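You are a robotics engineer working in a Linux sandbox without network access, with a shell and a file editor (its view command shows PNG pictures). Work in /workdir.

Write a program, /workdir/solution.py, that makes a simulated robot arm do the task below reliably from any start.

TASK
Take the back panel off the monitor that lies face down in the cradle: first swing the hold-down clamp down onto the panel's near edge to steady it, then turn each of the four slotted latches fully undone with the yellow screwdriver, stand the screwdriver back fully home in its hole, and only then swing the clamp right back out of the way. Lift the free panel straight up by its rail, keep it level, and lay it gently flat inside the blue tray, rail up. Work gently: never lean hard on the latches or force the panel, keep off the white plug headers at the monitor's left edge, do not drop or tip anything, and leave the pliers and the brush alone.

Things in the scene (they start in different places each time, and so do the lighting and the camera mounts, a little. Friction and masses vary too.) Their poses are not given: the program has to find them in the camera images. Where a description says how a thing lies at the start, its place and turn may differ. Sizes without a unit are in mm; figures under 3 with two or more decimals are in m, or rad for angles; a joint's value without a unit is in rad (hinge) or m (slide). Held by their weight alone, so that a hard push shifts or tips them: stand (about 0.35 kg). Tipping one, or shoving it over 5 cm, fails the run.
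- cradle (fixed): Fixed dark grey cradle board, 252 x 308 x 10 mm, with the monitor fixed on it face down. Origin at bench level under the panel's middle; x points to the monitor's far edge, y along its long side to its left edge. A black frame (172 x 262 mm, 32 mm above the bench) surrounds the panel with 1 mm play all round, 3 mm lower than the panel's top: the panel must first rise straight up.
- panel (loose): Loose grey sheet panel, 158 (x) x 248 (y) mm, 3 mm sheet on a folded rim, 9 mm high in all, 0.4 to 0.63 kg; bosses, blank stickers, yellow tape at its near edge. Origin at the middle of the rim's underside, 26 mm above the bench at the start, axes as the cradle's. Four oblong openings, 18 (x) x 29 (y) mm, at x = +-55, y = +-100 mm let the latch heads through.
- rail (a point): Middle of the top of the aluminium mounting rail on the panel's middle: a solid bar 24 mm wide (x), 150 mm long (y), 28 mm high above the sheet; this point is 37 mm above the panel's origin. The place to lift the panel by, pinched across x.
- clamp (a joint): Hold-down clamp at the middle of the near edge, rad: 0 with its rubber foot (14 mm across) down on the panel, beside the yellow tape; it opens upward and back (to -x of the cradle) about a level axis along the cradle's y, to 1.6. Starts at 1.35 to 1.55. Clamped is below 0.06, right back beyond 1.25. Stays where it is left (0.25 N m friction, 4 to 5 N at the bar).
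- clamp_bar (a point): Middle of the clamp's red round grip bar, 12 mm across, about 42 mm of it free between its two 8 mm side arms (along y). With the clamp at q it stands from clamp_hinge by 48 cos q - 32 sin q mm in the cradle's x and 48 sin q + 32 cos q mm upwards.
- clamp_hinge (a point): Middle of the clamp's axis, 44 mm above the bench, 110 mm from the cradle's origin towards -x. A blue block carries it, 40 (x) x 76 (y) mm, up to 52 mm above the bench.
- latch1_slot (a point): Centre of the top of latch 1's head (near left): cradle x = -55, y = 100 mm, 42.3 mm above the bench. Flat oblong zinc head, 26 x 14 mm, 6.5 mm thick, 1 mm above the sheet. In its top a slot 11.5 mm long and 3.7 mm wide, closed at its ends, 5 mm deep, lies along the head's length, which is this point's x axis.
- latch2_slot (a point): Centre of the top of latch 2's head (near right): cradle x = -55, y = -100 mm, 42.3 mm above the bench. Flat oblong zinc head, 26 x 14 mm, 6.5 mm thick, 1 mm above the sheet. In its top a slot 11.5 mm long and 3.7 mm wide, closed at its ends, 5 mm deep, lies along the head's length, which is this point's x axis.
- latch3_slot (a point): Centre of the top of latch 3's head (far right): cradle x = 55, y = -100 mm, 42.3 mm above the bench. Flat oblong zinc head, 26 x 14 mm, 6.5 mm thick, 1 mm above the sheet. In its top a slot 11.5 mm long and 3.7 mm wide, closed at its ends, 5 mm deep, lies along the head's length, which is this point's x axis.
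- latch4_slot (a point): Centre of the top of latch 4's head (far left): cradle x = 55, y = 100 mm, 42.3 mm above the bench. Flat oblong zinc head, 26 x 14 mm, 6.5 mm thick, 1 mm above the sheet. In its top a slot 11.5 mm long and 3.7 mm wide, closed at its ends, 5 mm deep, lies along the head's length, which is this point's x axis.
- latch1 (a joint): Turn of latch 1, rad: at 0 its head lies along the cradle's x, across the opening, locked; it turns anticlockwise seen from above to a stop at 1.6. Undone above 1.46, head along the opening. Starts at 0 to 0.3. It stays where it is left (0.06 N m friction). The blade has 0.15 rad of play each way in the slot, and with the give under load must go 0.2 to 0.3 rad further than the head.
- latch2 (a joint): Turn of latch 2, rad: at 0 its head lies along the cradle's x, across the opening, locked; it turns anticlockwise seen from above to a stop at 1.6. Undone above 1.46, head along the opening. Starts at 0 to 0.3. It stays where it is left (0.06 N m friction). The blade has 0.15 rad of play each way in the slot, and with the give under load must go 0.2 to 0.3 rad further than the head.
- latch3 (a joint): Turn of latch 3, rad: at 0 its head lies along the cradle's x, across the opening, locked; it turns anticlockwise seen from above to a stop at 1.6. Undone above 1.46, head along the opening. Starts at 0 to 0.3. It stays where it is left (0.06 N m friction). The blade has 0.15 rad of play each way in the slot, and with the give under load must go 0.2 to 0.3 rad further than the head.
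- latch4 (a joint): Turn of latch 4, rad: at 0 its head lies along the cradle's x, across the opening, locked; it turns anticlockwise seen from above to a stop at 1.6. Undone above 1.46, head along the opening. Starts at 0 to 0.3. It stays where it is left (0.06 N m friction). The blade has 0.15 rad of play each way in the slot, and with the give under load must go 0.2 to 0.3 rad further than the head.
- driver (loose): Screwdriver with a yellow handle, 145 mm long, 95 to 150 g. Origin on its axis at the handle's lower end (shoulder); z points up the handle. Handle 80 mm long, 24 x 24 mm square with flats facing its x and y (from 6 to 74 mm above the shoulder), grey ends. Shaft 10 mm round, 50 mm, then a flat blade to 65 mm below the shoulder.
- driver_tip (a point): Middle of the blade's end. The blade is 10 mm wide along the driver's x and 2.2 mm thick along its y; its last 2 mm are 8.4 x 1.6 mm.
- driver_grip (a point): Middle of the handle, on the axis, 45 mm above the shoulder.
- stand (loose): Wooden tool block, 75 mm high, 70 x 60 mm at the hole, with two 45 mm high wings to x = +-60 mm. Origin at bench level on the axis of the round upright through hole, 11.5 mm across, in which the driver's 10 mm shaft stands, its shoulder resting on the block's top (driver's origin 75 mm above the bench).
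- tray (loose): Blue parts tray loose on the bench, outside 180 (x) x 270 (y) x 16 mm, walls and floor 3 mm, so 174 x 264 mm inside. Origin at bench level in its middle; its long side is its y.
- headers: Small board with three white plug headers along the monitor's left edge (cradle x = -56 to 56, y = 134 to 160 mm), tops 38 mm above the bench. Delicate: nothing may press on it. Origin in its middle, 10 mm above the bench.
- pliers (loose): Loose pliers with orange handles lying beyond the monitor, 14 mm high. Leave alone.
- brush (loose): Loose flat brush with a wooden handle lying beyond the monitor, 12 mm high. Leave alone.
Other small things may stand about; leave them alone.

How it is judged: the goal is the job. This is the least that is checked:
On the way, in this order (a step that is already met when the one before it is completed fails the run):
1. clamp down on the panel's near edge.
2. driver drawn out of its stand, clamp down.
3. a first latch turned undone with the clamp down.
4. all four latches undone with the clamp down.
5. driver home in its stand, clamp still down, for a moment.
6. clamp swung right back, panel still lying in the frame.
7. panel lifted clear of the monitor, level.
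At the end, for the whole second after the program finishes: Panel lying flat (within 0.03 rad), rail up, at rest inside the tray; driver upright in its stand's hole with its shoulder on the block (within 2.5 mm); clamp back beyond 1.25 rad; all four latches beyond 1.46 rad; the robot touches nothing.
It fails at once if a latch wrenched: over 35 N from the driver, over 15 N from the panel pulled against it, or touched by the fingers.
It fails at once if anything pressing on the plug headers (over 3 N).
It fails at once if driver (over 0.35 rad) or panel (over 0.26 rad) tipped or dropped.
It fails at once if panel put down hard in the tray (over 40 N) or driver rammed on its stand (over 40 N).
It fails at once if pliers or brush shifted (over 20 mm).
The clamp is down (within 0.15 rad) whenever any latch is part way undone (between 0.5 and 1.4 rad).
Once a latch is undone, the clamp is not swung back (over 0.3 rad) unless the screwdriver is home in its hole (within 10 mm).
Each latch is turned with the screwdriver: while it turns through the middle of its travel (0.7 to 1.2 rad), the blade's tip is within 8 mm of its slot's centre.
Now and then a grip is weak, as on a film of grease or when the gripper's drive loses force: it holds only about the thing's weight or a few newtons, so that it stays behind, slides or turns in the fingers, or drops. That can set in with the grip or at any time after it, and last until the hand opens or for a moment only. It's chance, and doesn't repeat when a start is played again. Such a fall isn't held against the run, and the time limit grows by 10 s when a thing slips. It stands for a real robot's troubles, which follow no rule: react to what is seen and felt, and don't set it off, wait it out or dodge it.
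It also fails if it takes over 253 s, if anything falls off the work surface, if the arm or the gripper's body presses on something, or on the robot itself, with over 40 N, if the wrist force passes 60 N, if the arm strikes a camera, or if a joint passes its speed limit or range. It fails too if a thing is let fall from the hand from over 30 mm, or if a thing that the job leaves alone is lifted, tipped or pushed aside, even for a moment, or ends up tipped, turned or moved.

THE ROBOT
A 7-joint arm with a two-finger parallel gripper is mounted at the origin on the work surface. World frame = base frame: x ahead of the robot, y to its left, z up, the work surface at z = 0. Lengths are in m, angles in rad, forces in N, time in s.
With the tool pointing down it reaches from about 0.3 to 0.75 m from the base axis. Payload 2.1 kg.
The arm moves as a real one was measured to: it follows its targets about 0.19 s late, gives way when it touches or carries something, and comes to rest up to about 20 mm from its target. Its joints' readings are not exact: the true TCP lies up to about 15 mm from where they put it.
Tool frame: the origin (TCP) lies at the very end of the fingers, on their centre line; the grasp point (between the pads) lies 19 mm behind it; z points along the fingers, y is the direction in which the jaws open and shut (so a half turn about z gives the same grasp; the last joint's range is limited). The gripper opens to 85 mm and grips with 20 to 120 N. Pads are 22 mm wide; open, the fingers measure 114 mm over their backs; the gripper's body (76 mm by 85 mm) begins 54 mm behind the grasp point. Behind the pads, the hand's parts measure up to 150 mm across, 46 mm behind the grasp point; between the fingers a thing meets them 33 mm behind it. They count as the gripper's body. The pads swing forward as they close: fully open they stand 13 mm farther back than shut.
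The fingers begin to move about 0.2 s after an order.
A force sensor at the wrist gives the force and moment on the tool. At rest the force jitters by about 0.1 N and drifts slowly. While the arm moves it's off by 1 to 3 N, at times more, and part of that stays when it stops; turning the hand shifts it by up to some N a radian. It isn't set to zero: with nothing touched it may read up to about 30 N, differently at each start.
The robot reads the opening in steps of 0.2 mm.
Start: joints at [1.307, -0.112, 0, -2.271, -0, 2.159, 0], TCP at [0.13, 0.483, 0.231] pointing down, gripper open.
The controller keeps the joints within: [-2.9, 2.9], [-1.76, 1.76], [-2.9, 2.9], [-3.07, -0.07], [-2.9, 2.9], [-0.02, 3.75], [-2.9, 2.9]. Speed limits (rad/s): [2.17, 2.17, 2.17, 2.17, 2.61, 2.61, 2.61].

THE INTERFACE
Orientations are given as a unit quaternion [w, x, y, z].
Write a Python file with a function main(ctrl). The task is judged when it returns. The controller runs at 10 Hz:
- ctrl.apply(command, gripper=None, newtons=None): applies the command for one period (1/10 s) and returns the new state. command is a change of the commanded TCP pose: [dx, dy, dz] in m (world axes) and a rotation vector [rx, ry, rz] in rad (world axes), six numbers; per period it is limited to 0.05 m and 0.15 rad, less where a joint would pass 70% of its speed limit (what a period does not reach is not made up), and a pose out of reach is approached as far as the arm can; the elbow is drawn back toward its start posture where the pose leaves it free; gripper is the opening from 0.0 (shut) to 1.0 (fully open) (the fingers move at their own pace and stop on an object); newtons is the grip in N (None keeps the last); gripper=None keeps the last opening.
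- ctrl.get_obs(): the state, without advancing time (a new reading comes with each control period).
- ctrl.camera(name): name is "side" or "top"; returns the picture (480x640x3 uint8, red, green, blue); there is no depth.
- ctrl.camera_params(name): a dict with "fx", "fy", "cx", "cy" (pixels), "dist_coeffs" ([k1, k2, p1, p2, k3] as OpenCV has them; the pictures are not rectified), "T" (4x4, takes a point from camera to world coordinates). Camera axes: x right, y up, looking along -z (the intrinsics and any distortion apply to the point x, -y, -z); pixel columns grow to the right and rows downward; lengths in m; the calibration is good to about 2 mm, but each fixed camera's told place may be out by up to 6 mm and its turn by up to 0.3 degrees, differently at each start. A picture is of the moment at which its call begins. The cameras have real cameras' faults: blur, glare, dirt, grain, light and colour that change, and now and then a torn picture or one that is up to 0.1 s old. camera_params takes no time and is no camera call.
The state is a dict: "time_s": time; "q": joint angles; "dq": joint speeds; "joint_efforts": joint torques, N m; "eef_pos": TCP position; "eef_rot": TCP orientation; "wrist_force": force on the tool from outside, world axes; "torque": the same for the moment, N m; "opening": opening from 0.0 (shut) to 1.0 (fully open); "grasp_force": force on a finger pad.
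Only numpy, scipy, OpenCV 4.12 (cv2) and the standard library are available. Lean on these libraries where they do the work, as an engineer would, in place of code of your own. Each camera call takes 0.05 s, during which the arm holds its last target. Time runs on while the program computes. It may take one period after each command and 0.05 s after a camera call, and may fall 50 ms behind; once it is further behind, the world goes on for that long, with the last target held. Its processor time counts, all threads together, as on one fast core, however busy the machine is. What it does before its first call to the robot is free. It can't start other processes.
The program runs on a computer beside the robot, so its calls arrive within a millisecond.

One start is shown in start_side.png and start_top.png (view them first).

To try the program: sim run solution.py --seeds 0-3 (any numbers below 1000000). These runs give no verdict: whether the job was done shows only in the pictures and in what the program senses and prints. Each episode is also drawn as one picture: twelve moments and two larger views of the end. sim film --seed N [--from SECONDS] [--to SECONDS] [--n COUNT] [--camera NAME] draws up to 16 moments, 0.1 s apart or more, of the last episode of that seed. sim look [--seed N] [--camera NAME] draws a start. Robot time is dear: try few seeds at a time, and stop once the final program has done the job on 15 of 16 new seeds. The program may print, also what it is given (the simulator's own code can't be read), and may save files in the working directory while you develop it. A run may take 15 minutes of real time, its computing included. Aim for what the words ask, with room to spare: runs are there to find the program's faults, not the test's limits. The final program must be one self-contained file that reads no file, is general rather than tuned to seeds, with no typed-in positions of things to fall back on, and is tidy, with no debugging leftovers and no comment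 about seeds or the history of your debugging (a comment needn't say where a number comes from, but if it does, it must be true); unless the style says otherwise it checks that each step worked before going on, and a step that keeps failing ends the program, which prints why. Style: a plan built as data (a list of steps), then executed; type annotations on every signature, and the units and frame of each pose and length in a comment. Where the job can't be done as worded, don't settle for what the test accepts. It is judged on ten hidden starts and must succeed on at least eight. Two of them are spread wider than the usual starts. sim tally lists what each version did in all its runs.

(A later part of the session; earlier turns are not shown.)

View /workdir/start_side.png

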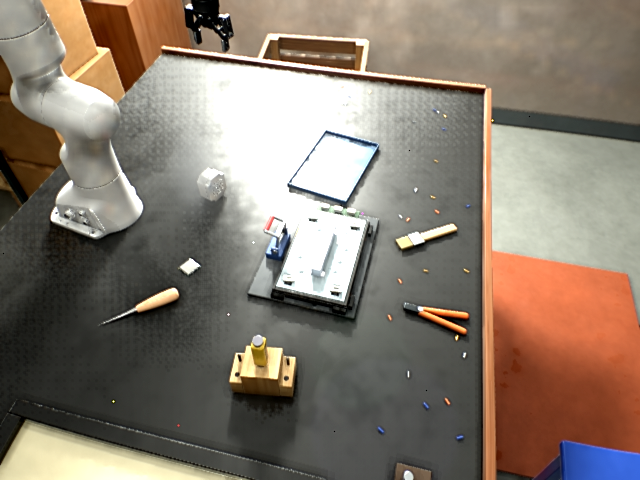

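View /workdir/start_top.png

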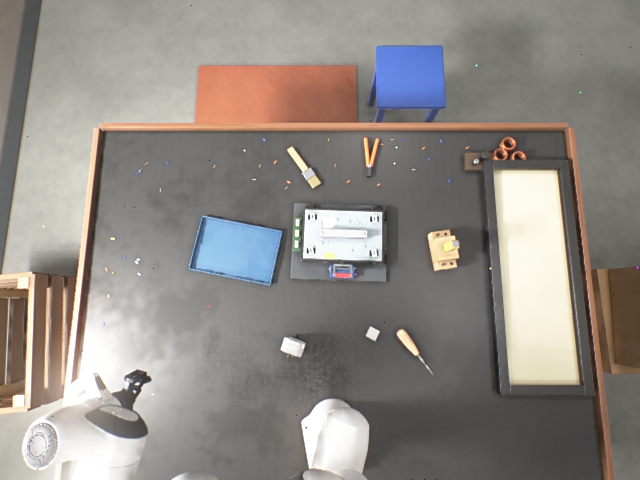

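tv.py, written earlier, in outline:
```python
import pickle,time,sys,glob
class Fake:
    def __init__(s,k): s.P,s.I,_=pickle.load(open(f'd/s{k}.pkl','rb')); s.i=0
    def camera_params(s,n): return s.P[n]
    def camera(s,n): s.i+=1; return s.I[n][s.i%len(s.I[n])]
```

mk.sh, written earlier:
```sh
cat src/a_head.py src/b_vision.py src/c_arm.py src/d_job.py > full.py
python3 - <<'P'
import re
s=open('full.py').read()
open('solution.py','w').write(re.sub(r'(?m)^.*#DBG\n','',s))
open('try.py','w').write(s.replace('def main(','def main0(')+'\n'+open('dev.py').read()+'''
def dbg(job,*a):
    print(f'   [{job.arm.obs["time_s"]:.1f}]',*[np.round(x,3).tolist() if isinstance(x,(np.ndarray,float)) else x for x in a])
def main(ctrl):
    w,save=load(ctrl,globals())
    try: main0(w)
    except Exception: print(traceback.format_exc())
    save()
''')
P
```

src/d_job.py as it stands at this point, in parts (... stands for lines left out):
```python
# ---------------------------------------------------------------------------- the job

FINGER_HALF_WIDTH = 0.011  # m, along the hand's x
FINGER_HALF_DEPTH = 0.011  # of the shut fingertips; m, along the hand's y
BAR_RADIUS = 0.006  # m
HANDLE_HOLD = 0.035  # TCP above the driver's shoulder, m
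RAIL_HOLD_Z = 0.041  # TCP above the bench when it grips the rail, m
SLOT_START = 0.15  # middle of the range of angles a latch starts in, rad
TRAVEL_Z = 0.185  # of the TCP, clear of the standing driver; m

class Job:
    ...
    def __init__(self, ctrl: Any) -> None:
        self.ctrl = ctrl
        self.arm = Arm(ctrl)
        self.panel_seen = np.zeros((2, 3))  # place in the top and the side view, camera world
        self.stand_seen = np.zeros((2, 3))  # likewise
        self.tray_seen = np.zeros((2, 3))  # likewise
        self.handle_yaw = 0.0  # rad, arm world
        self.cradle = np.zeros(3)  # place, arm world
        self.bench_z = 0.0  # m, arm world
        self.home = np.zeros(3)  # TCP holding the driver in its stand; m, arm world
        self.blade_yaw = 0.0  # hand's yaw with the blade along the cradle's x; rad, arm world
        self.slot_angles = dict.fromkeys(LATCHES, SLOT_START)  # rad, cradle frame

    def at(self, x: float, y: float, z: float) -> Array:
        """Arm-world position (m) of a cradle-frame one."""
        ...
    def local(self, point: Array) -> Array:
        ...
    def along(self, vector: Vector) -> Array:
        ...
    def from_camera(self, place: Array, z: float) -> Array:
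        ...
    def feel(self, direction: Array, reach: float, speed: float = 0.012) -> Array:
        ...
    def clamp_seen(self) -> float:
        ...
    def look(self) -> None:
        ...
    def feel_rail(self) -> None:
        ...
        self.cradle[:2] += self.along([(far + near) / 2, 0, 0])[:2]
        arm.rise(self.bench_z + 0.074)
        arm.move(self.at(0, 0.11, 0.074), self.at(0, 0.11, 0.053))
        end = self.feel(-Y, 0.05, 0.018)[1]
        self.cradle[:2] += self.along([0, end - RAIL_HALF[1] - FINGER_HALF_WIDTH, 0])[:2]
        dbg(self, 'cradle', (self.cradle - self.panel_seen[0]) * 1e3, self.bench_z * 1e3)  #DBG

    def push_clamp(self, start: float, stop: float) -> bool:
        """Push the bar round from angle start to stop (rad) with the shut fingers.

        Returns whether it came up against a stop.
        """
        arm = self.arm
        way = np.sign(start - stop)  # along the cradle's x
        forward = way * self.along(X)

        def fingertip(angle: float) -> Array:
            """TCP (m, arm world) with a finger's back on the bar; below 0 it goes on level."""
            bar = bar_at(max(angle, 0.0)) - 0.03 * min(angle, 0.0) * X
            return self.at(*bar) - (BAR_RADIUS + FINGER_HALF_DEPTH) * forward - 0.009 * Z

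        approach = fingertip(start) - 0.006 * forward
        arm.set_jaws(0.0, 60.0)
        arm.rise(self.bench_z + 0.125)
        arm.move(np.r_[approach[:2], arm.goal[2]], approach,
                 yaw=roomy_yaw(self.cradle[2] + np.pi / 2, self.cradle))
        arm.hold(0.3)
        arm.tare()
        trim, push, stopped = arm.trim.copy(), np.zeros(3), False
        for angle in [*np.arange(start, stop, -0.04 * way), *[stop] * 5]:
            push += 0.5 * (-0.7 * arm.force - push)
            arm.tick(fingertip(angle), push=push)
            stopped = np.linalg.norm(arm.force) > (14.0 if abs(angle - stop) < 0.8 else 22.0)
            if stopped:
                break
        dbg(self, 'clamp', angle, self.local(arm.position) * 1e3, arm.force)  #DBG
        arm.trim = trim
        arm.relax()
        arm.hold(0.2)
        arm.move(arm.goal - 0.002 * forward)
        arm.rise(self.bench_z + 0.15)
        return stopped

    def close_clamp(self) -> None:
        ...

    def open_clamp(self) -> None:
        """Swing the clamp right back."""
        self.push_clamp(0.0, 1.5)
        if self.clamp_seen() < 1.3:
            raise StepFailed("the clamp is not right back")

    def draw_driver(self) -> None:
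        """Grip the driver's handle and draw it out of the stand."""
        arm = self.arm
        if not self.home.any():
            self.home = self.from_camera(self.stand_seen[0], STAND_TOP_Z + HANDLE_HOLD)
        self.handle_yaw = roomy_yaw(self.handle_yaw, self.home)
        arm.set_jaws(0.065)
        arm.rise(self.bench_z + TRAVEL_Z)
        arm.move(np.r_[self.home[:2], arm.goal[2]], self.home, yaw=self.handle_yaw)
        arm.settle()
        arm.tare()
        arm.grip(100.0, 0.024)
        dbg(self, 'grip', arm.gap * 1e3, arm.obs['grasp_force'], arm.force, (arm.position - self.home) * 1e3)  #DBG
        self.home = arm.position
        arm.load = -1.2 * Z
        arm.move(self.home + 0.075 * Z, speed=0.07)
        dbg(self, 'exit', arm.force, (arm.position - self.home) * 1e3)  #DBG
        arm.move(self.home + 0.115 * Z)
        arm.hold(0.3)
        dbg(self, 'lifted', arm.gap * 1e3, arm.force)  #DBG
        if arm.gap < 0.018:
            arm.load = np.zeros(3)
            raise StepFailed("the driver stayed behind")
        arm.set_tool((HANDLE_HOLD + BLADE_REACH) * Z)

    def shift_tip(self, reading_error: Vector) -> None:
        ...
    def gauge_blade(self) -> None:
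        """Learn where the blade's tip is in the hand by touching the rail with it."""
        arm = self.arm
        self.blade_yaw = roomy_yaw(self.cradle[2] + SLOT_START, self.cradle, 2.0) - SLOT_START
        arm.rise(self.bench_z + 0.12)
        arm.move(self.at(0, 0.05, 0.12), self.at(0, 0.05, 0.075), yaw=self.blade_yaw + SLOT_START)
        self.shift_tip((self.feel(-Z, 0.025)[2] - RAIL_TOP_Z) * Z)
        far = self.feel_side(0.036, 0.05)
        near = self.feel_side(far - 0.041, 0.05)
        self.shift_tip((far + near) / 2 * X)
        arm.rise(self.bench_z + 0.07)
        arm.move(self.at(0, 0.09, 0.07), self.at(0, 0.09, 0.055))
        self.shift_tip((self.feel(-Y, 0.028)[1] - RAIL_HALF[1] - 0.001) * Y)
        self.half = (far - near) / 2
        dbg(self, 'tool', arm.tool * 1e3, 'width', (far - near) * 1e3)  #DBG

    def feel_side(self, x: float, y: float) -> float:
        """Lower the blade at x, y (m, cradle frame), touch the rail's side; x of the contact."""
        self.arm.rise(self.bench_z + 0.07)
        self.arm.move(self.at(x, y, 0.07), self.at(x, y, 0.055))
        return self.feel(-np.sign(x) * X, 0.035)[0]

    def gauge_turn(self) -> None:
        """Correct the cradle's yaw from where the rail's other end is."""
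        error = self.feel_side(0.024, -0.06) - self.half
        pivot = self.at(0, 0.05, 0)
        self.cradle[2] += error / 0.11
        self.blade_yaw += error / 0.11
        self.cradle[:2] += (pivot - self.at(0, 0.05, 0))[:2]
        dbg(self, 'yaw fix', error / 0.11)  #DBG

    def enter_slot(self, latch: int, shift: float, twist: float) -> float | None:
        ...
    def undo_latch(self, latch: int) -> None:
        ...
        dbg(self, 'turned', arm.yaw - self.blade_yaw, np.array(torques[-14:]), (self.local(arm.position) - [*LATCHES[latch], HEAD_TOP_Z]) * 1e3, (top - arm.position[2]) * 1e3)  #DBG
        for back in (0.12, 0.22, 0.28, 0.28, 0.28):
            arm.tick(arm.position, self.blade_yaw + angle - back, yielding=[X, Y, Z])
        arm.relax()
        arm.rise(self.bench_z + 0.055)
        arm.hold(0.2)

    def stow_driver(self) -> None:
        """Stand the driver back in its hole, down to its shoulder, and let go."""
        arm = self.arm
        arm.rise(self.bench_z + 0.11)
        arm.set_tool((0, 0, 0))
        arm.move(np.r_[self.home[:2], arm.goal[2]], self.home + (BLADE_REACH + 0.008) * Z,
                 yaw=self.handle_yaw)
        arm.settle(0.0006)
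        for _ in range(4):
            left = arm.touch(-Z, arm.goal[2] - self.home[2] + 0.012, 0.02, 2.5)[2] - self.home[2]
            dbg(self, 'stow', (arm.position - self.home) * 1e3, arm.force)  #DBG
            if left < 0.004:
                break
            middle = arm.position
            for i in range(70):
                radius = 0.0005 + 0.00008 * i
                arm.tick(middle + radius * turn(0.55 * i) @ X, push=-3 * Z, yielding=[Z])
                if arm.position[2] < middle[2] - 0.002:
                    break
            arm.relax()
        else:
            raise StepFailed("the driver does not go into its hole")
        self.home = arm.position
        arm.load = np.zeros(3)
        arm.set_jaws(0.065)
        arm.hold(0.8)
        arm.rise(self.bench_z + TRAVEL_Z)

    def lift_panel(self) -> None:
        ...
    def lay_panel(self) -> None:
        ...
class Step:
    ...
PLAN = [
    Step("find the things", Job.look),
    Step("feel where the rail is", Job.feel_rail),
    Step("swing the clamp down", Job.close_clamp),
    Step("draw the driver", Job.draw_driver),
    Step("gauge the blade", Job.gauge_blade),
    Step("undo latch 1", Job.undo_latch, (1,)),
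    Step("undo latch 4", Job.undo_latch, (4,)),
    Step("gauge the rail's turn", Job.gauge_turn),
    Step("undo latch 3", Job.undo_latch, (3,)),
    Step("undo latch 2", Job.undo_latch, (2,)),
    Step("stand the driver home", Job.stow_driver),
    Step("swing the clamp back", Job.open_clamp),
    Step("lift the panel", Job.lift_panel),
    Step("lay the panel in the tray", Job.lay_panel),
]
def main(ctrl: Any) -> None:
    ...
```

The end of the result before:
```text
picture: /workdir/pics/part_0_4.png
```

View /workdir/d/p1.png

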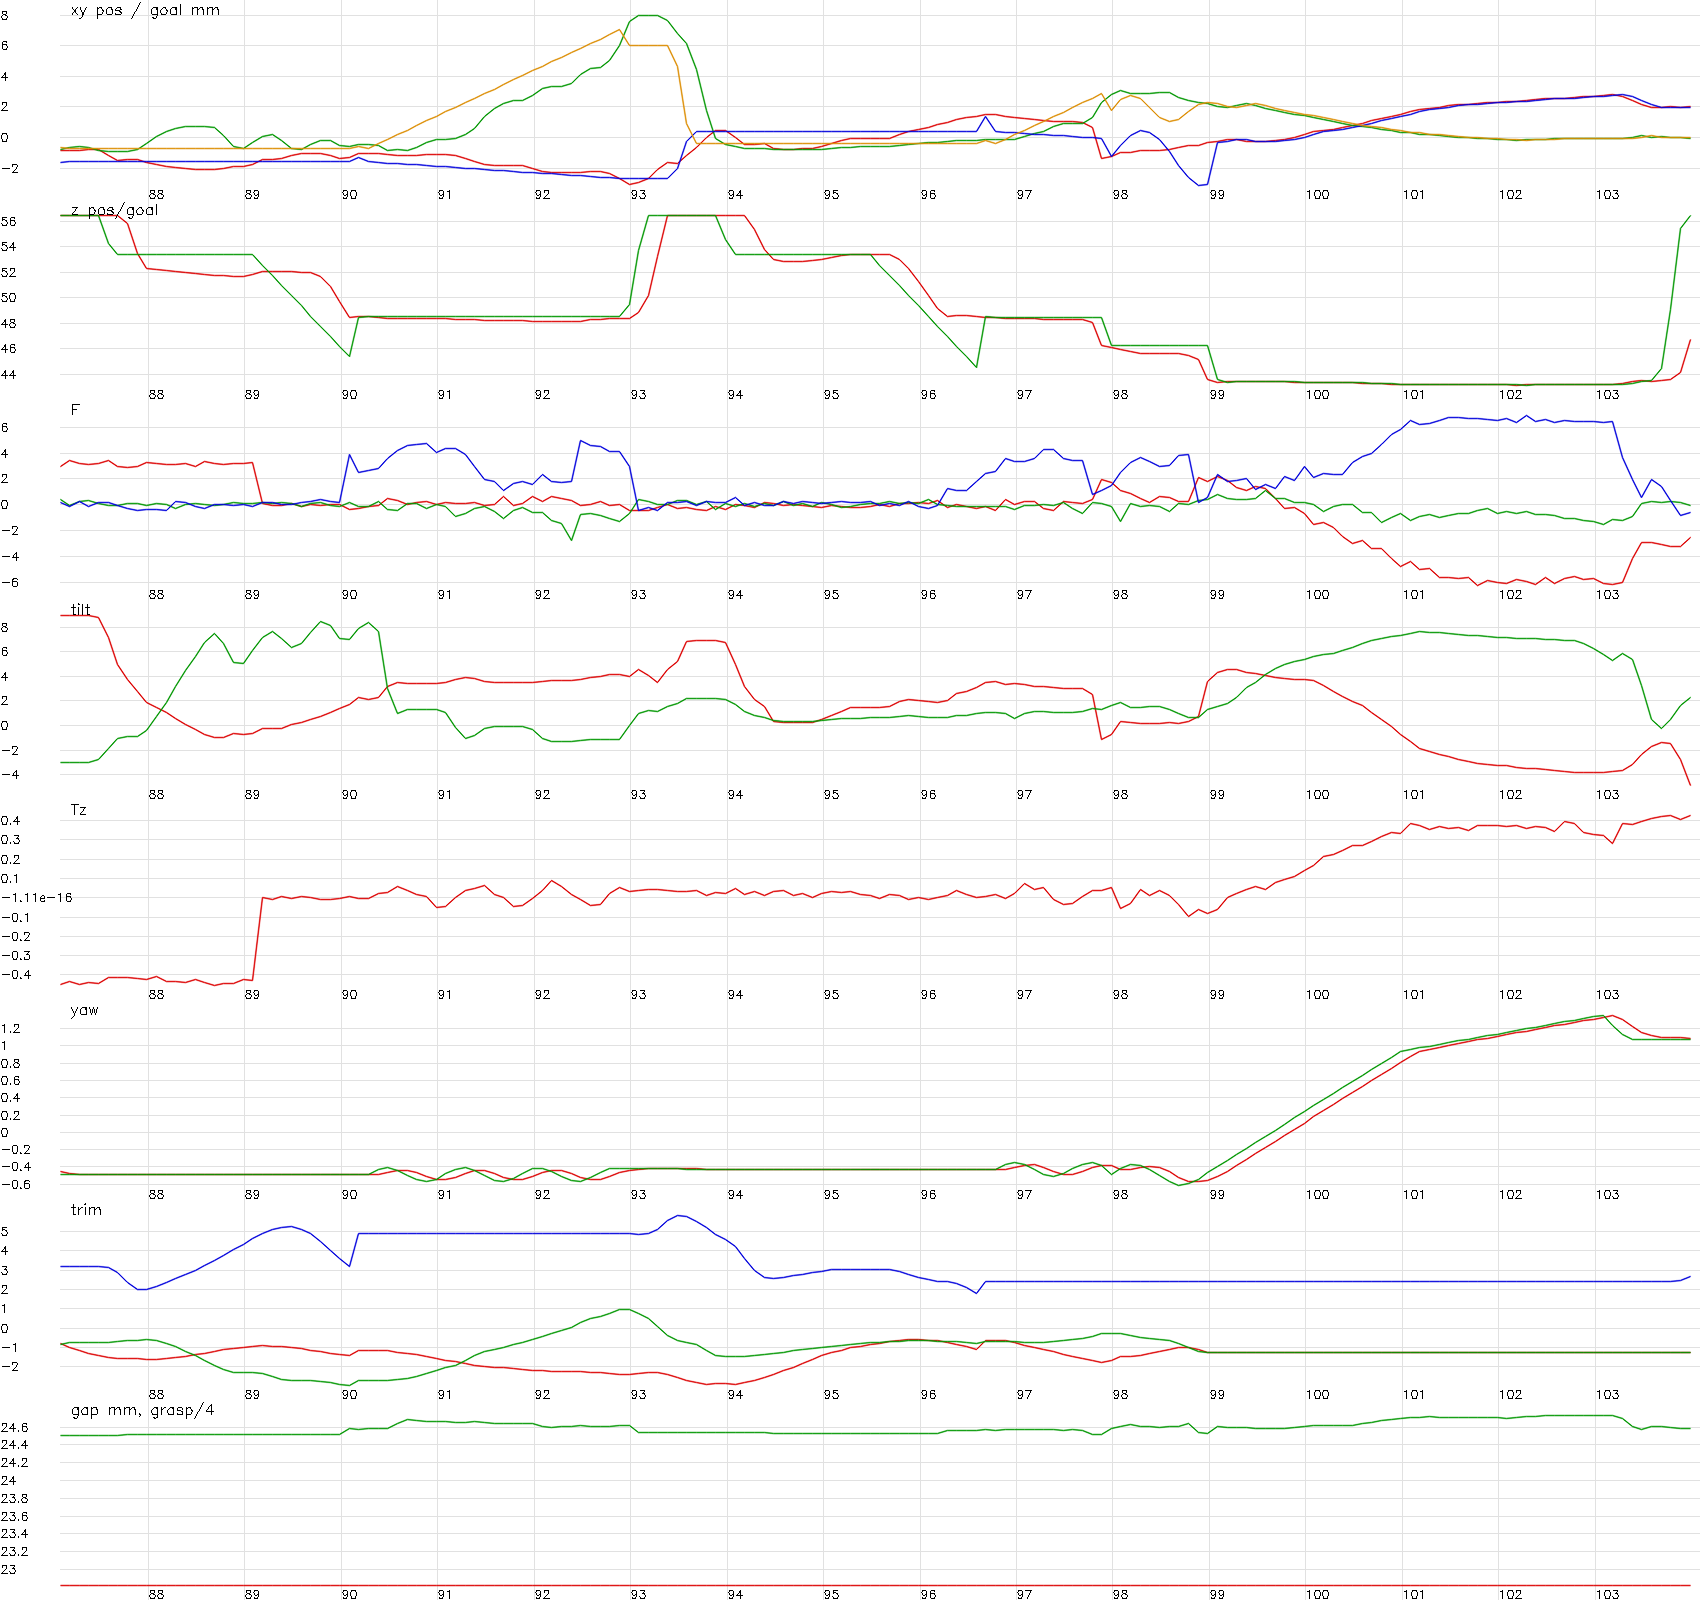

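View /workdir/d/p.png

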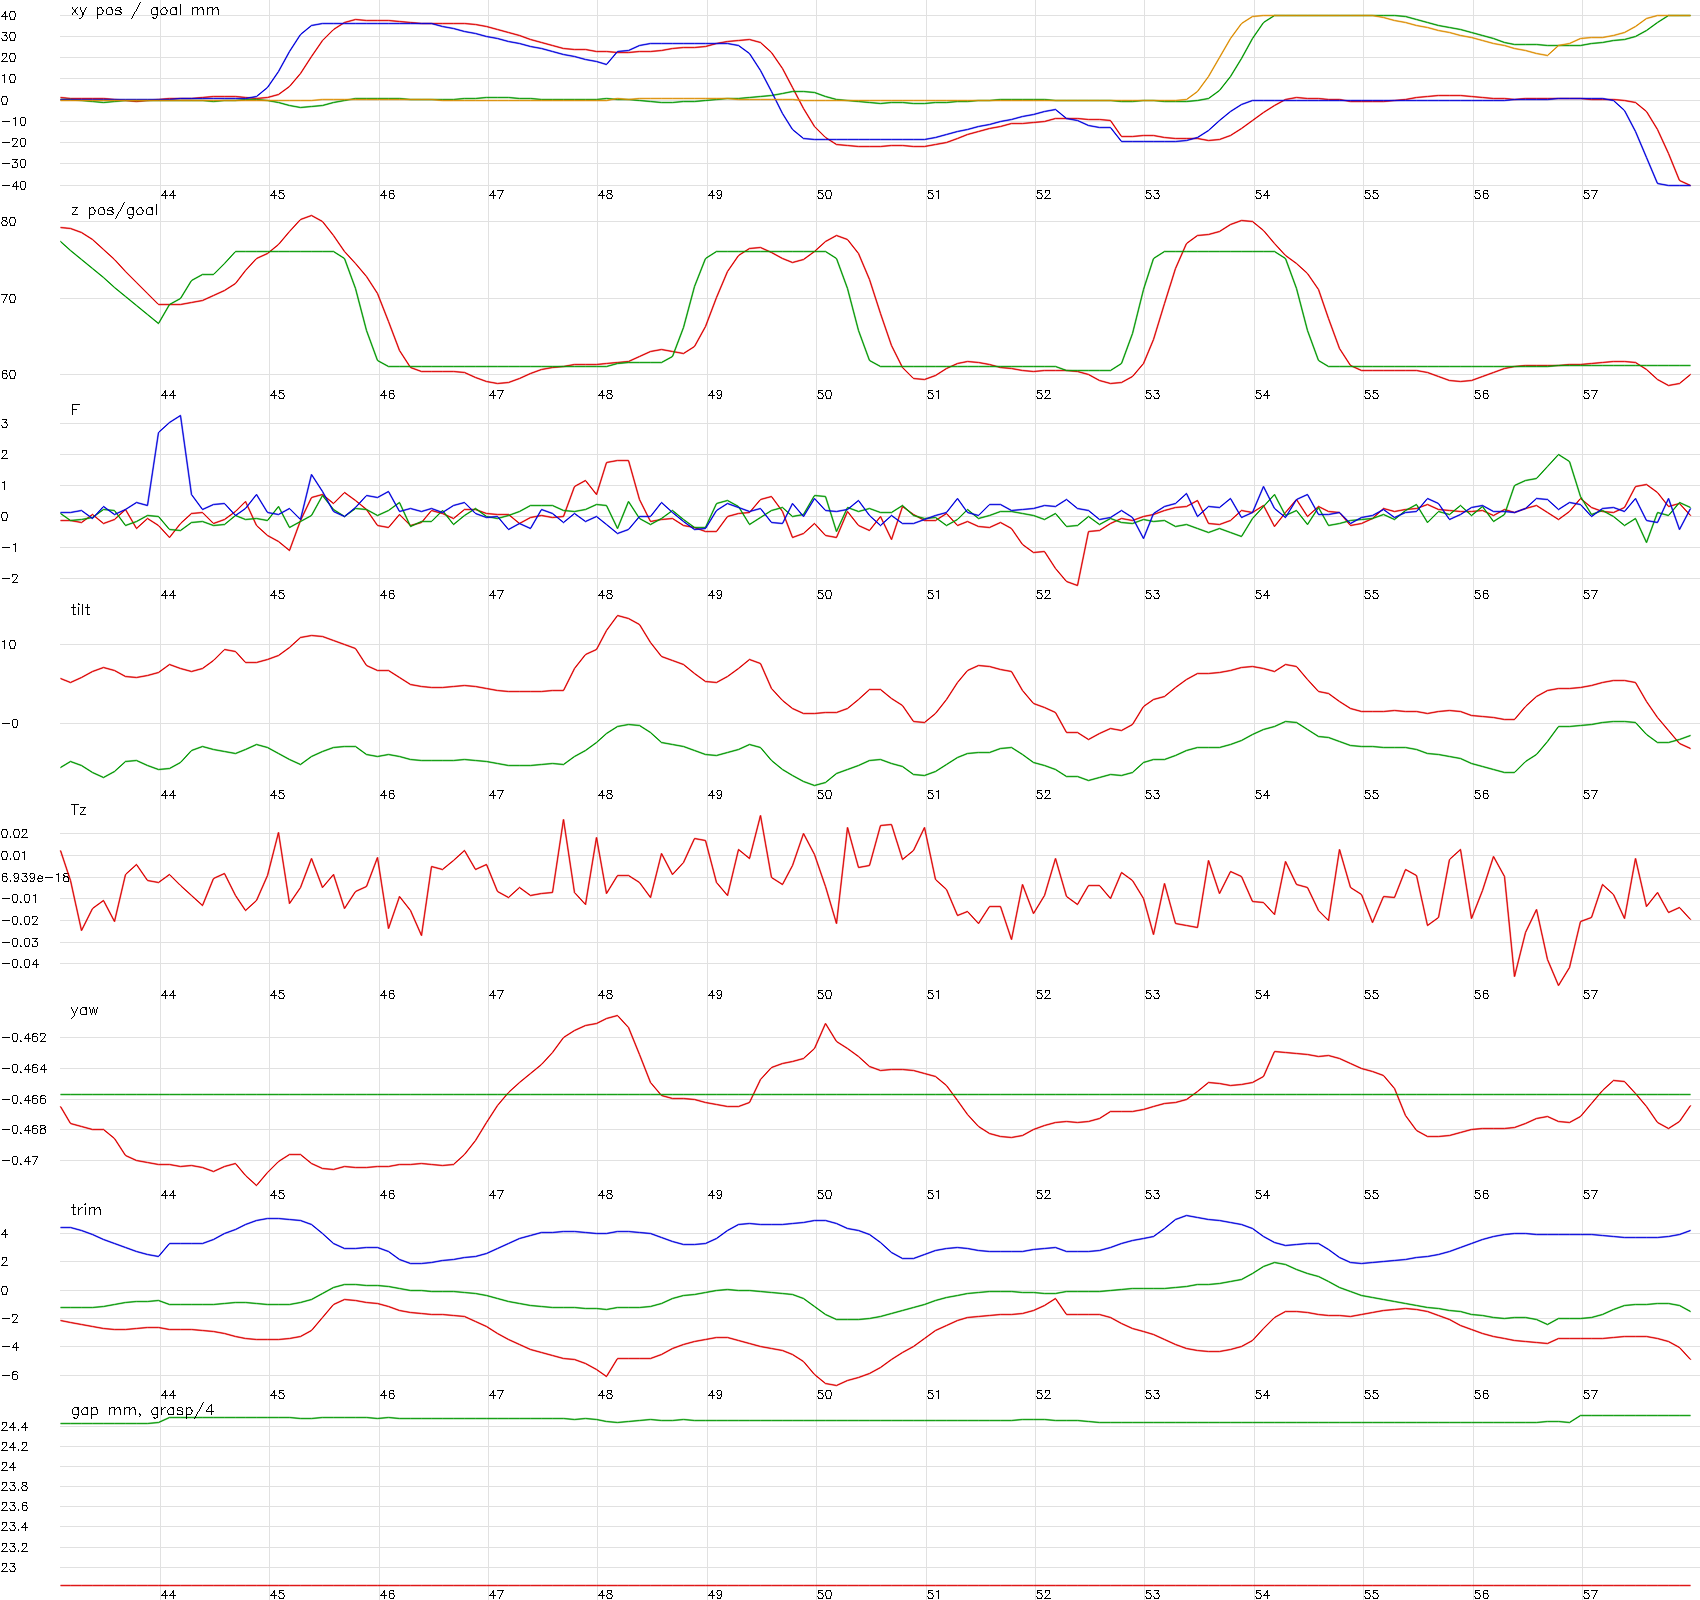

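```bash
cd /workdir; cat > heads.py <<'E'
import pickle,sys
from tv import *
class F2:
    def __init__(s,P,I): s.P,s.I,s.i=P,I,0
    def camera_params(s,n): return s.P[n]
    def camera(s,n): s.i+=1; return s.I[s.i%len(s.I)]
def views(k):
    L,IM,P=pickle.load(open(f'd/run{k}.pkl','rb')); G=[]
    for t,n,im in IM:
        if G and G[-1][1]==n and t-G[-1][0]<.45: G[-1][2].append(im)
        else: G.append([t,n,[im]])
    return L,[(t,n,F2(P,I),len(I)) for t,n,I in G]
def ortho(v,place,z,hx,hy,res=.0005):
    M=turn(place[2]); A=np.c_[M[:,0]*res,-M[:,1]*res,placed(place,(-hx,hy,z))]
    return cv2.warpPerspective(v.image,v.matrix@np.vstack([A,Z]),(int(2*hx/res),int(2*hy/res)),flags=cv2.INTER_CUBIC|cv2.WARP_INVERSE_MAP).clip(0,255).astype(np.uint8)
if __name__=='__main__':
  out=[]
  for k in sys.argv[1:]:
    L,G=views(k); P=find_panel(View(G[0][2],'top'),View(G[1][2],'side'))
    for t,n,f,c in (G[1],G[3]): out.append(ortho(View(f,n,max(c,3)),P[1],HEAD_TOP_Z,.1,.14))
  cv2.imwrite('d/z.png',np.hstack(out)[...,::-1])
E
python3 heads.py 2 1
```

View /workdir/d/z.png

View /workdir/pics/part_0_4.png

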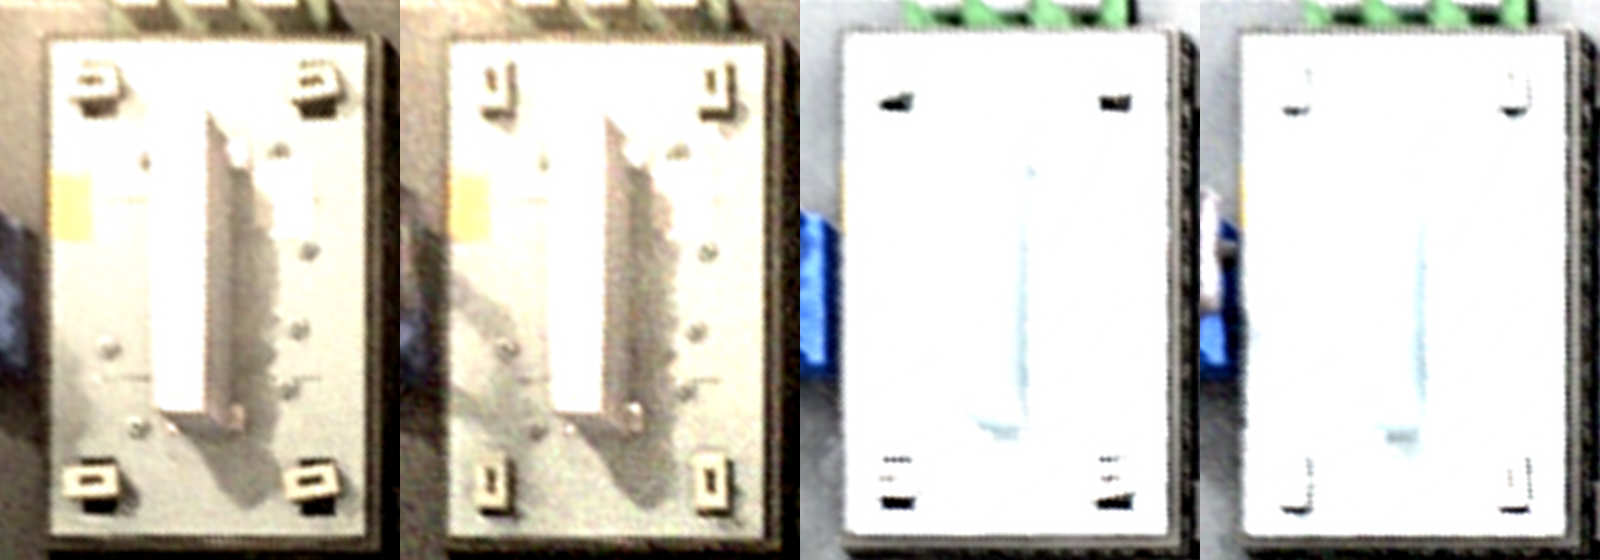

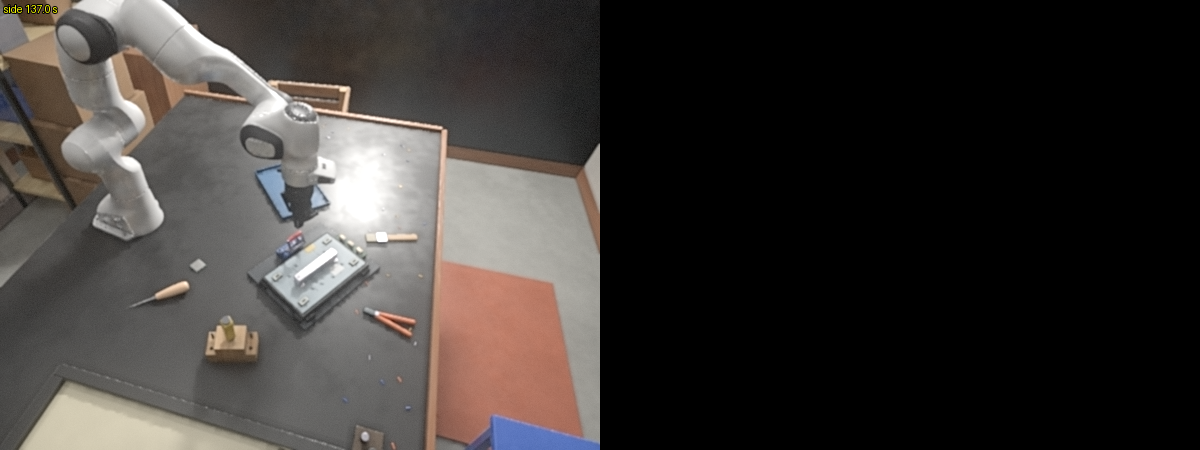

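```bash
cd /workdir; python3 - <<'E'
s=open('src/d_job.py').read()
a=s.index('    def push_clamp'); b=s.index('    def draw_driver')
s=s[:a]+'''    def reach_clamp(self, point: Array, gap: float) -> None:
        """Come down on a point (m, arm world) with the jaws across the bar, gap (m) open."""
        arm = self.arm
        arm.rise(self.bench_z + 0.125)
        arm.set_jaws(gap, 60.0)
        arm.move(np.r_[point[:2], arm.goal[2]], point,
                 yaw=roomy_yaw(self.cradle[2] + np.pi / 2, self.cradle))
        arm.hold(0.4)
        arm.tare()

    def swing_clamp(self, path: Sequence[Array], newtons: float) -> bool:
        """Follow a path (m, arm world) against the clamp's friction; True if newtons stop it."""
        arm = self.arm
        trim, push, stopped = arm.trim.copy(), np.zeros(3), False
        for point in path:
            push += 0.5 * (-0.7 * arm.force - push)
            arm.tick(point, push=push)
            stopped = np.linalg.norm(arm.force) > newtons
            if stopped:
                break
        dbg(self, 'clamp', stopped, self.local(arm.position) * 1e3, arm.force)  #DBG
        arm.trim = trim
        arm.relax()
        arm.hold(0.3)
        return stopped

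    def close_clamp(self) -> None:
        """Push the bar over with the backs of the shut fingers until the foot is on the panel."""
        arm = self.arm
        behind = np.array([-BAR_RADIUS - FINGER_HALF_DEPTH, 0.0, -0.010])
        path = [bar_at(angle) + behind for angle in np.arange(1.55, 0.0, -0.04)]
        path += [path[-1] + travel * X for travel in np.arange(0.001, 0.02, 0.001)]
        self.reach_clamp(self.at(*(path[0] - 0.006 * X)), 0.0)
        stopped = self.swing_clamp([self.at(*point) for point in path], 15.0)
        short = (bar_at(0.0) + behind - self.local(arm.position))[0]
        arm.move(arm.goal - self.along(0.006 * X))
        arm.rise(self.bench_z + 0.15)
        if not stopped or short > 0.008 or self.clamp_seen() > 0.3:
            raise StepFailed("the clamp is not down")
        self.clamp = 0.0

    def open_clamp(self) -> None:
        """Pinch the bar lightly and swing the clamp right back."""
        arm = self.arm
        path = [self.at(*bar_at(angle)) - 0.012 * Z for angle in np.arange(self.clamp, 1.5, 0.04)]
        self.reach_clamp(path[0], 0.028 if self.clamp < 0.8 else 0.022)
        arm.grip(20.0, 2 * BAR_RADIUS)
        dbg(self, 'grip', arm.gap * 1e3, arm.obs['grasp_force'], arm.force, self.local(arm.position) * 1e3)  #DBG
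        self.swing_clamp(path + path[-1:] * 4, 22.0)
        arm.set_jaws(0.02)
        arm.hold(0.5)
        arm.rise(self.bench_z + 0.15)
        self.clamp = max(self.clamp_seen(), 0.0)
        if self.clamp < 1.33:
            raise StepFailed("the clamp is not right back")

'''+s[b:]
a=s.index('    def gauge_turn'); b=s.index('    def stow_driver')
s=s[:a]+'''    def slot(self, latch: int) -> Array:
        """Top centre of a latch's slot (m, arm world), allowing for the slots already found."""
        drawn = np.array([*LATCHES[latch], HEAD_TOP_Z])
        rows, misses = [np.diag([0.5, 0.5, 0.05])], [np.zeros(3)]  # weakly: no shift, no turn
        for number, found in self.slots_found.items():
            x, y = LATCHES[number]
            rows.append([[1, 0, -y], [0, 1, x]])
            misses.append(found[:2] - (x, y))
        dx, dy, turned = np.linalg.lstsq(np.vstack(rows), np.concatenate(misses), rcond=None)[0]
        return self.at(*(drawn + [dx - turned * drawn[1], dy + turned * drawn[0], 0.0]))

    def enter_slot(self, latch: int, shift: float, twist: float) -> float | None:
        """Slide the blade across a latch's head until it drops into the slot.

        shift (m, along the slot) and twist (rad) vary the attempt. Returns the height of the
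        head's top (m, arm world), or None if the blade did not drop in.
        """
        arm = self.arm
        angle = self.slot_angles[latch]
        yaw = self.blade_yaw + angle + twist
        lengthwise, across = self.along(turn(angle) @ X), self.along(turn(angle) @ Y)
        centre = self.slot(latch) + shift * lengthwise
        start = centre - 0.0035 * across
        arm.rise(self.bench_z + 0.053)
        arm.move(np.r_[start[:2], arm.goal[2]], start + 0.005 * Z, yaw=yaw)
        arm.settle(0.0008, 1.0)
        top = centre[2] = arm.touch(-Z, 0.012, 0.008, 1.5)[2]
        dbg(self, 'land', latch, (self.local(arm.position) - [*LATCHES[latch], HEAD_TOP_Z]) * 1e3, self.local(centre)*1e3-np.r_[LATCHES[latch],HEAD_TOP_Z]*1e3)  #DBG
        for i, offset in enumerate(np.arange(-0.0035, 0.0055, 0.0003)):
            arm.tick(centre + offset * across, yaw + 0.1 * np.sin(0.7 * i), -4.5 * Z, [Z])
            if arm.position[2] < top - 0.0012:
                dbg(self, 'in', (self.local(arm.position) - [*LATCHES[latch], HEAD_TOP_Z]) * 1e3, arm.force)  #DBG
                return top
        arm.relax()
        return None

    def seat_blade(self, latch: int, top: float) -> bool:
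        """Jiggle the blade until its full width is in the slot below top (m, arm world)."""
        arm = self.arm
        angle = self.slot_angles[latch]
        middle = arm.position
        for i in range(40):
            if arm.position[2] < top - 0.0038:
                break
            jiggle = [3.5 * np.sin(0.4 * i), -1.5 * np.sin(0.27 * i), -4.5]
            arm.tick(middle, self.blade_yaw + angle + 0.2 * np.sin(0.62 * i),
                     self.along(turn(angle) @ jiggle), [X, Y, Z])
        for _ in range(3):
            arm.tick(arm.position, push=-3 * Z, yielding=[X, Y, Z])
        dbg(self, 'seated', i, (self.local(arm.position) - [*LATCHES[latch], HEAD_TOP_Z]) * 1e3, (top - arm.position[2]) * 1e3, arm.force)  #DBG
        self.slots_found[latch] = self.local(arm.position)
        return arm.position[2] < top - 0.0038

    def undo_latch(self, latch: int) -> None:
        """Find a latch's slot and turn it up to its stop."""
        arm = self.arm
        for shift, twist in ((0, 0), (0.002, 0.06), (-0.002, -0.06), (0.004, -0.06), (-0.004, 0.06)):
            top = self.enter_slot(latch, shift, twist)
            if top is not None:
                break
        else:
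            raise StepFailed("the blade does not find the slot")
        self.seat_blade(latch, top)
        angle = arm.goal_yaw - self.blade_yaw
        torques = []
        while angle < (1.9 if arm.position[2] < top - 0.0038 else 2.2):
            angle += 0.07 if angle < 1.6 else 0.025
            arm.tick(arm.position, self.blade_yaw + angle, -2.5 * Z, [X, Y, Z])
            torques.append(-arm.torque[2])
        for back in (0, 0, 0.12, 0.22, 0.28, 0.28, 0.28, 0.28):
            arm.tick(arm.position, self.blade_yaw + angle - back, -2.5 * Z, [X, Y, Z])
            torques.append(-arm.torque[2])
        dbg(self, 'turned', angle, np.array(torques[-20:]), (self.local(arm.position) - [*LATCHES[latch], HEAD_TOP_Z]) * 1e3, (top - arm.position[2]) * 1e3)  #DBG
        arm.relax()
        arm.rise(self.bench_z + 0.055)
        arm.hold(0.2)

'''+s[b:]
s=s.replace('''    Step("gauge the rail's turn", Job.gauge_turn),\n''','').replace("        self.half = (far - near) / 2\n","")
s=s.replace("  # rad, cradle frame\n","  # rad, cradle frame\n        self.slots_found: dict[int, Array] = {}  # m, cradle frame\n        self.clamp = 0.0  # angle last known, rad\n",1).replace("FINGER_HALF_DEPTH = 0.011","FINGER_HALF_DEPTH = 0.012")
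open('src/d_job.py','w').write(s)
E
sh mk.sh; sim run try.py --seeds 6-7
```

```text
seed 6: ran (182.02 s, 2.83 s of it while the program computed)
  peaks (forces smoothed over 0.04 s; joint_speed as a share of its limit): {'wrist_N': 15.51, 'joint_speed': 0.6}
  printed:
       [0.0] [[0.59, -0.158, 0.157], [0.594, -0.153, 0.153]] [0.568, -0.409, -0.304] [0.615, 0.207, -0.942] 0.286
       [9.1] feel [-0.0, -0.0, -1.0] [46.982, -0.418, 41.293] [-1.037, 0.273, 4.181]
       [11.8] feel [-1.0, -0.0, -0.0] [25.734, -0.052, 53.194] [2.899, 0.181, -1.235]
       [16.0] feel [1.0, 0.0, 0.0] [-20.683, 0.044, 53.983] [-2.628, -0.064, 1.331]
       [21.4] feel [-0.0, -1.0, -0.0] [-0.083, 77.85, 53.007] [-0.235, 2.82, 0.856]
       [21.8] cradle [4.923, -6.049, 0.0] 6.293
       [30.0] clamp True [-80.472, -0.229, 66.016] [-15.005, -1.208, -0.746]
       [31.8] clamp seen -0.04
       [38.7] grip 23.29 95.177 [0.166, 0.029, -0.323] [0.43, -0.21, 0.314]
       [40.9] exit [0.137, 0.226, -1.357] [-0.007, -0.491, 75.256]
       [42.0] lifted 23.29 [-0.239, 0.183, -1.297]
       [49.1] feel [-0.0, -0.0, -1.0] [0.717, 50.026, 62.198] [-0.109, 0.129, 2.023]
       [54.1] feel [-1.0, -0.0, -0.0] [10.818, 49.539, 55.73] [1.974, 0.251, -0.124]
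       [58.1] feel [1.0, 0.0, 0.0] [-21.394, 50.162, 54.335] [-1.879, -0.504, 0.569]
       [62.6] feel [-0.0, -1.0, -0.0] [0.03, 74.384, 54.844] [-0.22, 2.083, 0.492]
       [63.0] tool [-5.472, 0.818, 99.163] width 32.213
       [66.8] land 1 [1.601, -3.826, -0.673] [0.0, 0.0, -0.673]
       [68.7] in [-1.836, 2.698, -3.384] [1.405, 0.09, 3.312]
       [69.4] seated 4 [0.771, 2.76, -5.687] 5.013 [0.854, -3.245, 1.06]
       [73.2] turned 1.902 [0.386, 0.389, 0.43, 0.427, 0.42, 0.447, 0.454, 0.432, 0.47, 0.46, 0.461, 0.47, 0.475, 0.489, 0.425, 0.413, 0.388, 0.389, 0.36, 0.369] [0.879, 0.541, -5.762] 5.088
       [78.5] land 4 [1.964, -2.88, 0.35] [0.796, 1.32, 0.35]
       [79.6] in [-0.127, 0.659, -2.067] [-0.069, 0.29, 1.028]
       [80.0] seated 1 [-0.728, 1.385, -4.825] 5.175 [-0.612, 0.149, 4.857]
       [84.1] turned 1.92 [0.408, 0.411, 0.417, 0.434, 0.432, 0.455, 0.445, 0.461, 0.456, 0.477, 0.458, 0.48, 0.455, 0.465, 0.434, 0.402, 0.353, 0.37, 0.348, 0.338] [0.862, -2.744, -5.136] 5.486
       [89.9] land 3 [1.302, -2.064, 0.996] [-1.315, 1.454, 0.996]
       [96.0] land 3 [2.067, -2.065, 0.959] [0.663, 1.753, 0.959]
       [102.8] land 3 [-1.648, -2.662, 0.999] [-3.292, 1.155, 0.999]
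       [108.8] land 3 [3.684, -2.067, 0.974] [2.641, 2.052, 0.974]
       [115.6] land 3 [-3.576, -3.292, 0.898] [-5.27, 0.856, 0.898]
       [116.4] in [-4.023, -0.697, -0.886] [-0.376, -0.554, 0.24]
       [116.8] seated 1 [-4.824, -0.083, -4.184] 5.081 [0.548, -0.717, 2.723]
       [120.9] turned 1.92 [0.371, 0.392, 0.378, 0.391, 0.396, 0.418, 0.396, 0.444, 0.436, 0.451, 0.427, 0.451, 0.422, 0.426, 0.396, 0.382, 0.381, 0.361, 0.349, 0.32] [-3.129, -4.298, -4.43] 5.328
       [126.6] land 2 [-2.888, -1.256, 0.1] [-4.196, 2.748, 0.1]
       [127.1] in [-4.689, 0.372, -1.698] [0.316, -0.558, 0.769]
       [127.6] seated 2 [-5.062, 1.148, -4.986] 5.085 [0.916, -1.385, 1.516]
       [131.4] turned 1.916 [0.369, 0.406, 0.387, 0.425, 0.396, 0.44, 0.449, 0.456, 0.467, 0.455, 0.478, 0.475, 0.473, 0.492, 0.47, 0.413, 0.374, 0.376, 0.367, 0.341] [-3.68, -3.572, -5.324] 5.424
       [141.9] stow [0.126, 0.021, -0.129] [-0.44, 0.388, 3.491]
       [149.0] grip 11.179 21.535 [-0.034, -0.116, -2.323] [-62.544, -0.119, 63.601]
       [153.2] clamp False [-144.198, 0.674, 81.523] [-3.187, 4.249, 13.171]
       [155.0] clamp seen 1.54
       [160.3] grip 21.66 109.653 [-1.219, 0.726, 1.517] [0.18, 0.003, 41.342]
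       [164.3] lifted 21.66 [-0.041, -0.082, -4.918] [-0.007, -0.039, -0.008]
       [174.3] down [-0.1, -0.107, 1.381] [-0.769, 0.028, 3.38] [-0.337, 0.207, -0.07]
    Done: the panel lies in the tray.
    log 4
seed 7: ran (156.58 s, 2.48 s of it while the program computed)
  peaks (forces smoothed over 0.04 s; joint_speed as a share of its limit): {'wrist_N': 19.01, 'joint_speed': 0.6}
  printed:
       [0.0] [[0.552, -0.065, 0.447], [0.549, -0.064, 0.452]] [0.582, -0.328, 0.186] [0.441, 0.354, 1.193] 0.578
       [8.6] feel [-0.0, -0.0, -1.0] [47.553, -0.089, 40.573] [-1.054, 0.448, 4.823]
       [11.1] feel [-1.0, -0.0, -0.0] [27.094, -0.096, 53.194] [0.747, 0.381, -0.931]
       [15.2] feel [1.0, 0.0, 0.0] [-19.443, 0.159, 54.434] [-2.329, -0.81, 2.254]
       [20.4] feel [-0.0, -1.0, -0.0] [0.204, 78.186, 53.069] [-0.545, 2.108, -0.246]
       [20.8] cradle [6.066, -5.012, 0.0] 5.573
       [29.4] clamp True [-80.343, 0.237, 67.597] [-12.555, -5.979, 9.45]
       [31.2] clamp seen 0.1
       [38.4] grip 22.825 97.871 [0.308, 0.013, -0.006] [0.391, 0.073, 0.172]
       [40.5] exit [-0.038, 0.199, -1.727] [0.353, 0.065, 75.367]
       [41.6] lifted 22.825 [-0.39, 0.203, -1.426]
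       [48.8] feel [-0.0, -0.0, -1.0] [0.543, 49.786, 61.716] [0.201, 0.126, 1.921]
       [53.9] feel [-1.0, -0.0, -0.0] [10.11, 49.345, 55.929] [1.933, 1.189, -0.37]
       [57.9] feel [1.0, 0.0, 0.0] [-22.26, 50.791, 53.906] [-2.006, -0.977, 0.852]
       [62.4] feel [-0.0, -1.0, -0.0] [0.349, 74.172, 54.339] [-0.979, 2.244, 0.447]
       [62.8] tool [-6.275, 0.916, 98.657] width 32.37
       [66.3] land 1 [1.551, -3.859, -0.499] [-0.0, 0.0, -0.499]
       [68.2] in [-1.987, 1.833, -2.131] [2.043, 0.723, -0.438]
       [69.5] seated 10 [-1.021, 2.483, -4.619] 4.12 [1.779, 0.769, -0.066]
       [73.8] turned 1.906 [0.206, 0.184, 0.182, 0.213, 0.201, 0.195, 0.196, 0.221, 0.191, 0.202, 0.206, 0.215, 0.179, 0.192, 0.193, 0.123, 0.124, 0.147, 0.133, 0.136] [0.649, 0.1, -5.603] 5.104
       [78.7] land 4 [0.245, -2.129, 0.236] [-0.79, 1.853, 0.236]
       [79.3] in [-1.947, -0.016, -1.824] [1.292, 0.158, -0.159]
       [80.0] seated 4 [0.817, 0.29, -4.858] 5.093 [0.354, -1.429, 1.79]
       [83.8] turned 1.902 [0.156, 0.194, 0.178, 0.199, 0.207, 0.197, 0.186, 0.188, 0.19, 0.195, 0.192, 0.186, 0.187, 0.228, 0.182, 0.123, 0.115, 0.135, 0.102, 0.107] [0.908, -1.737, -5.096] 5.332
       [89.5] land 3 [-0.206, -4.024, 1.234] [-2.166, 0.628, 1.234]
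       [91.2] in [-1.991, 0.016, -0.097] [0.452, -0.323, 0.919]
       [92.8] seated 13 [-5.059, -1.408, -4.061] 5.295 [0.565, -0.26, 2.588]
       [96.5] turned 1.913 [0.209, 0.199, 0.191, 0.176, 0.196, 0.191, 0.214, 0.213, 0.188, 0.211, 0.181, 0.212, 0.211, 0.217, 0.178, 0.142, 0.129, 0.146, 0.113, 0.137] [-3.306, -4.001, -4.267] 5.501
       [102.2] land 2 [-2.915, -1.704, 0.127] [-4.643, 2.083, 0.127]
       [102.8] in [-5.056, 0.464, -2.427] [1.47, -1.555, 0.197]
       [103.5] seated 3 [-4.112, -0.184, -4.701] 4.828 [1.109, -1.01, 0.747]
       [107.2] turned 1.919 [0.174, 0.194, 0.169, 0.194, 0.183, 0.169, 0.185, 0.191, 0.188, 0.207, 0.21, 0.216, 0.222, 0.211, 0.201, 0.158, 0.124, 0.132, 0.129, 0.117] [-4.085, -2.701, -4.98] 5.107
       [117.8] stow [0.125, 0.085, -0.277] [-1.324, 0.624, 4.871]
       [124.8] grip 11.179 21.859 [0.89, -0.699, -1.113] [-62.872, -0.549, 64.292]
       [129.1] clamp False [-143.534, 0.232, 81.855] [-4.516, -1.791, 13.27]
       [130.8] clamp seen 1.62
       [135.9] grip 21.66 109.65 [-1.728, 0.032, 2.383] [-0.344, -0.019, 41.313]
       [139.9] lifted 21.66 [-0.054, -0.102, -4.152] [-0.014, -0.007, -0.01]
       [150.3] down [0.796, 1.039, 0.291] [-0.273, -0.405, 4.64] [-0.148, 0.115, -0.059]
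    Done: the panel lies in the tray.
    log 3
seed 6 drawn, picture: /workdir/pics/film_18_6.png
seed 7 drawn, picture: /workdir/pics/film_18_7.png
2 run
```

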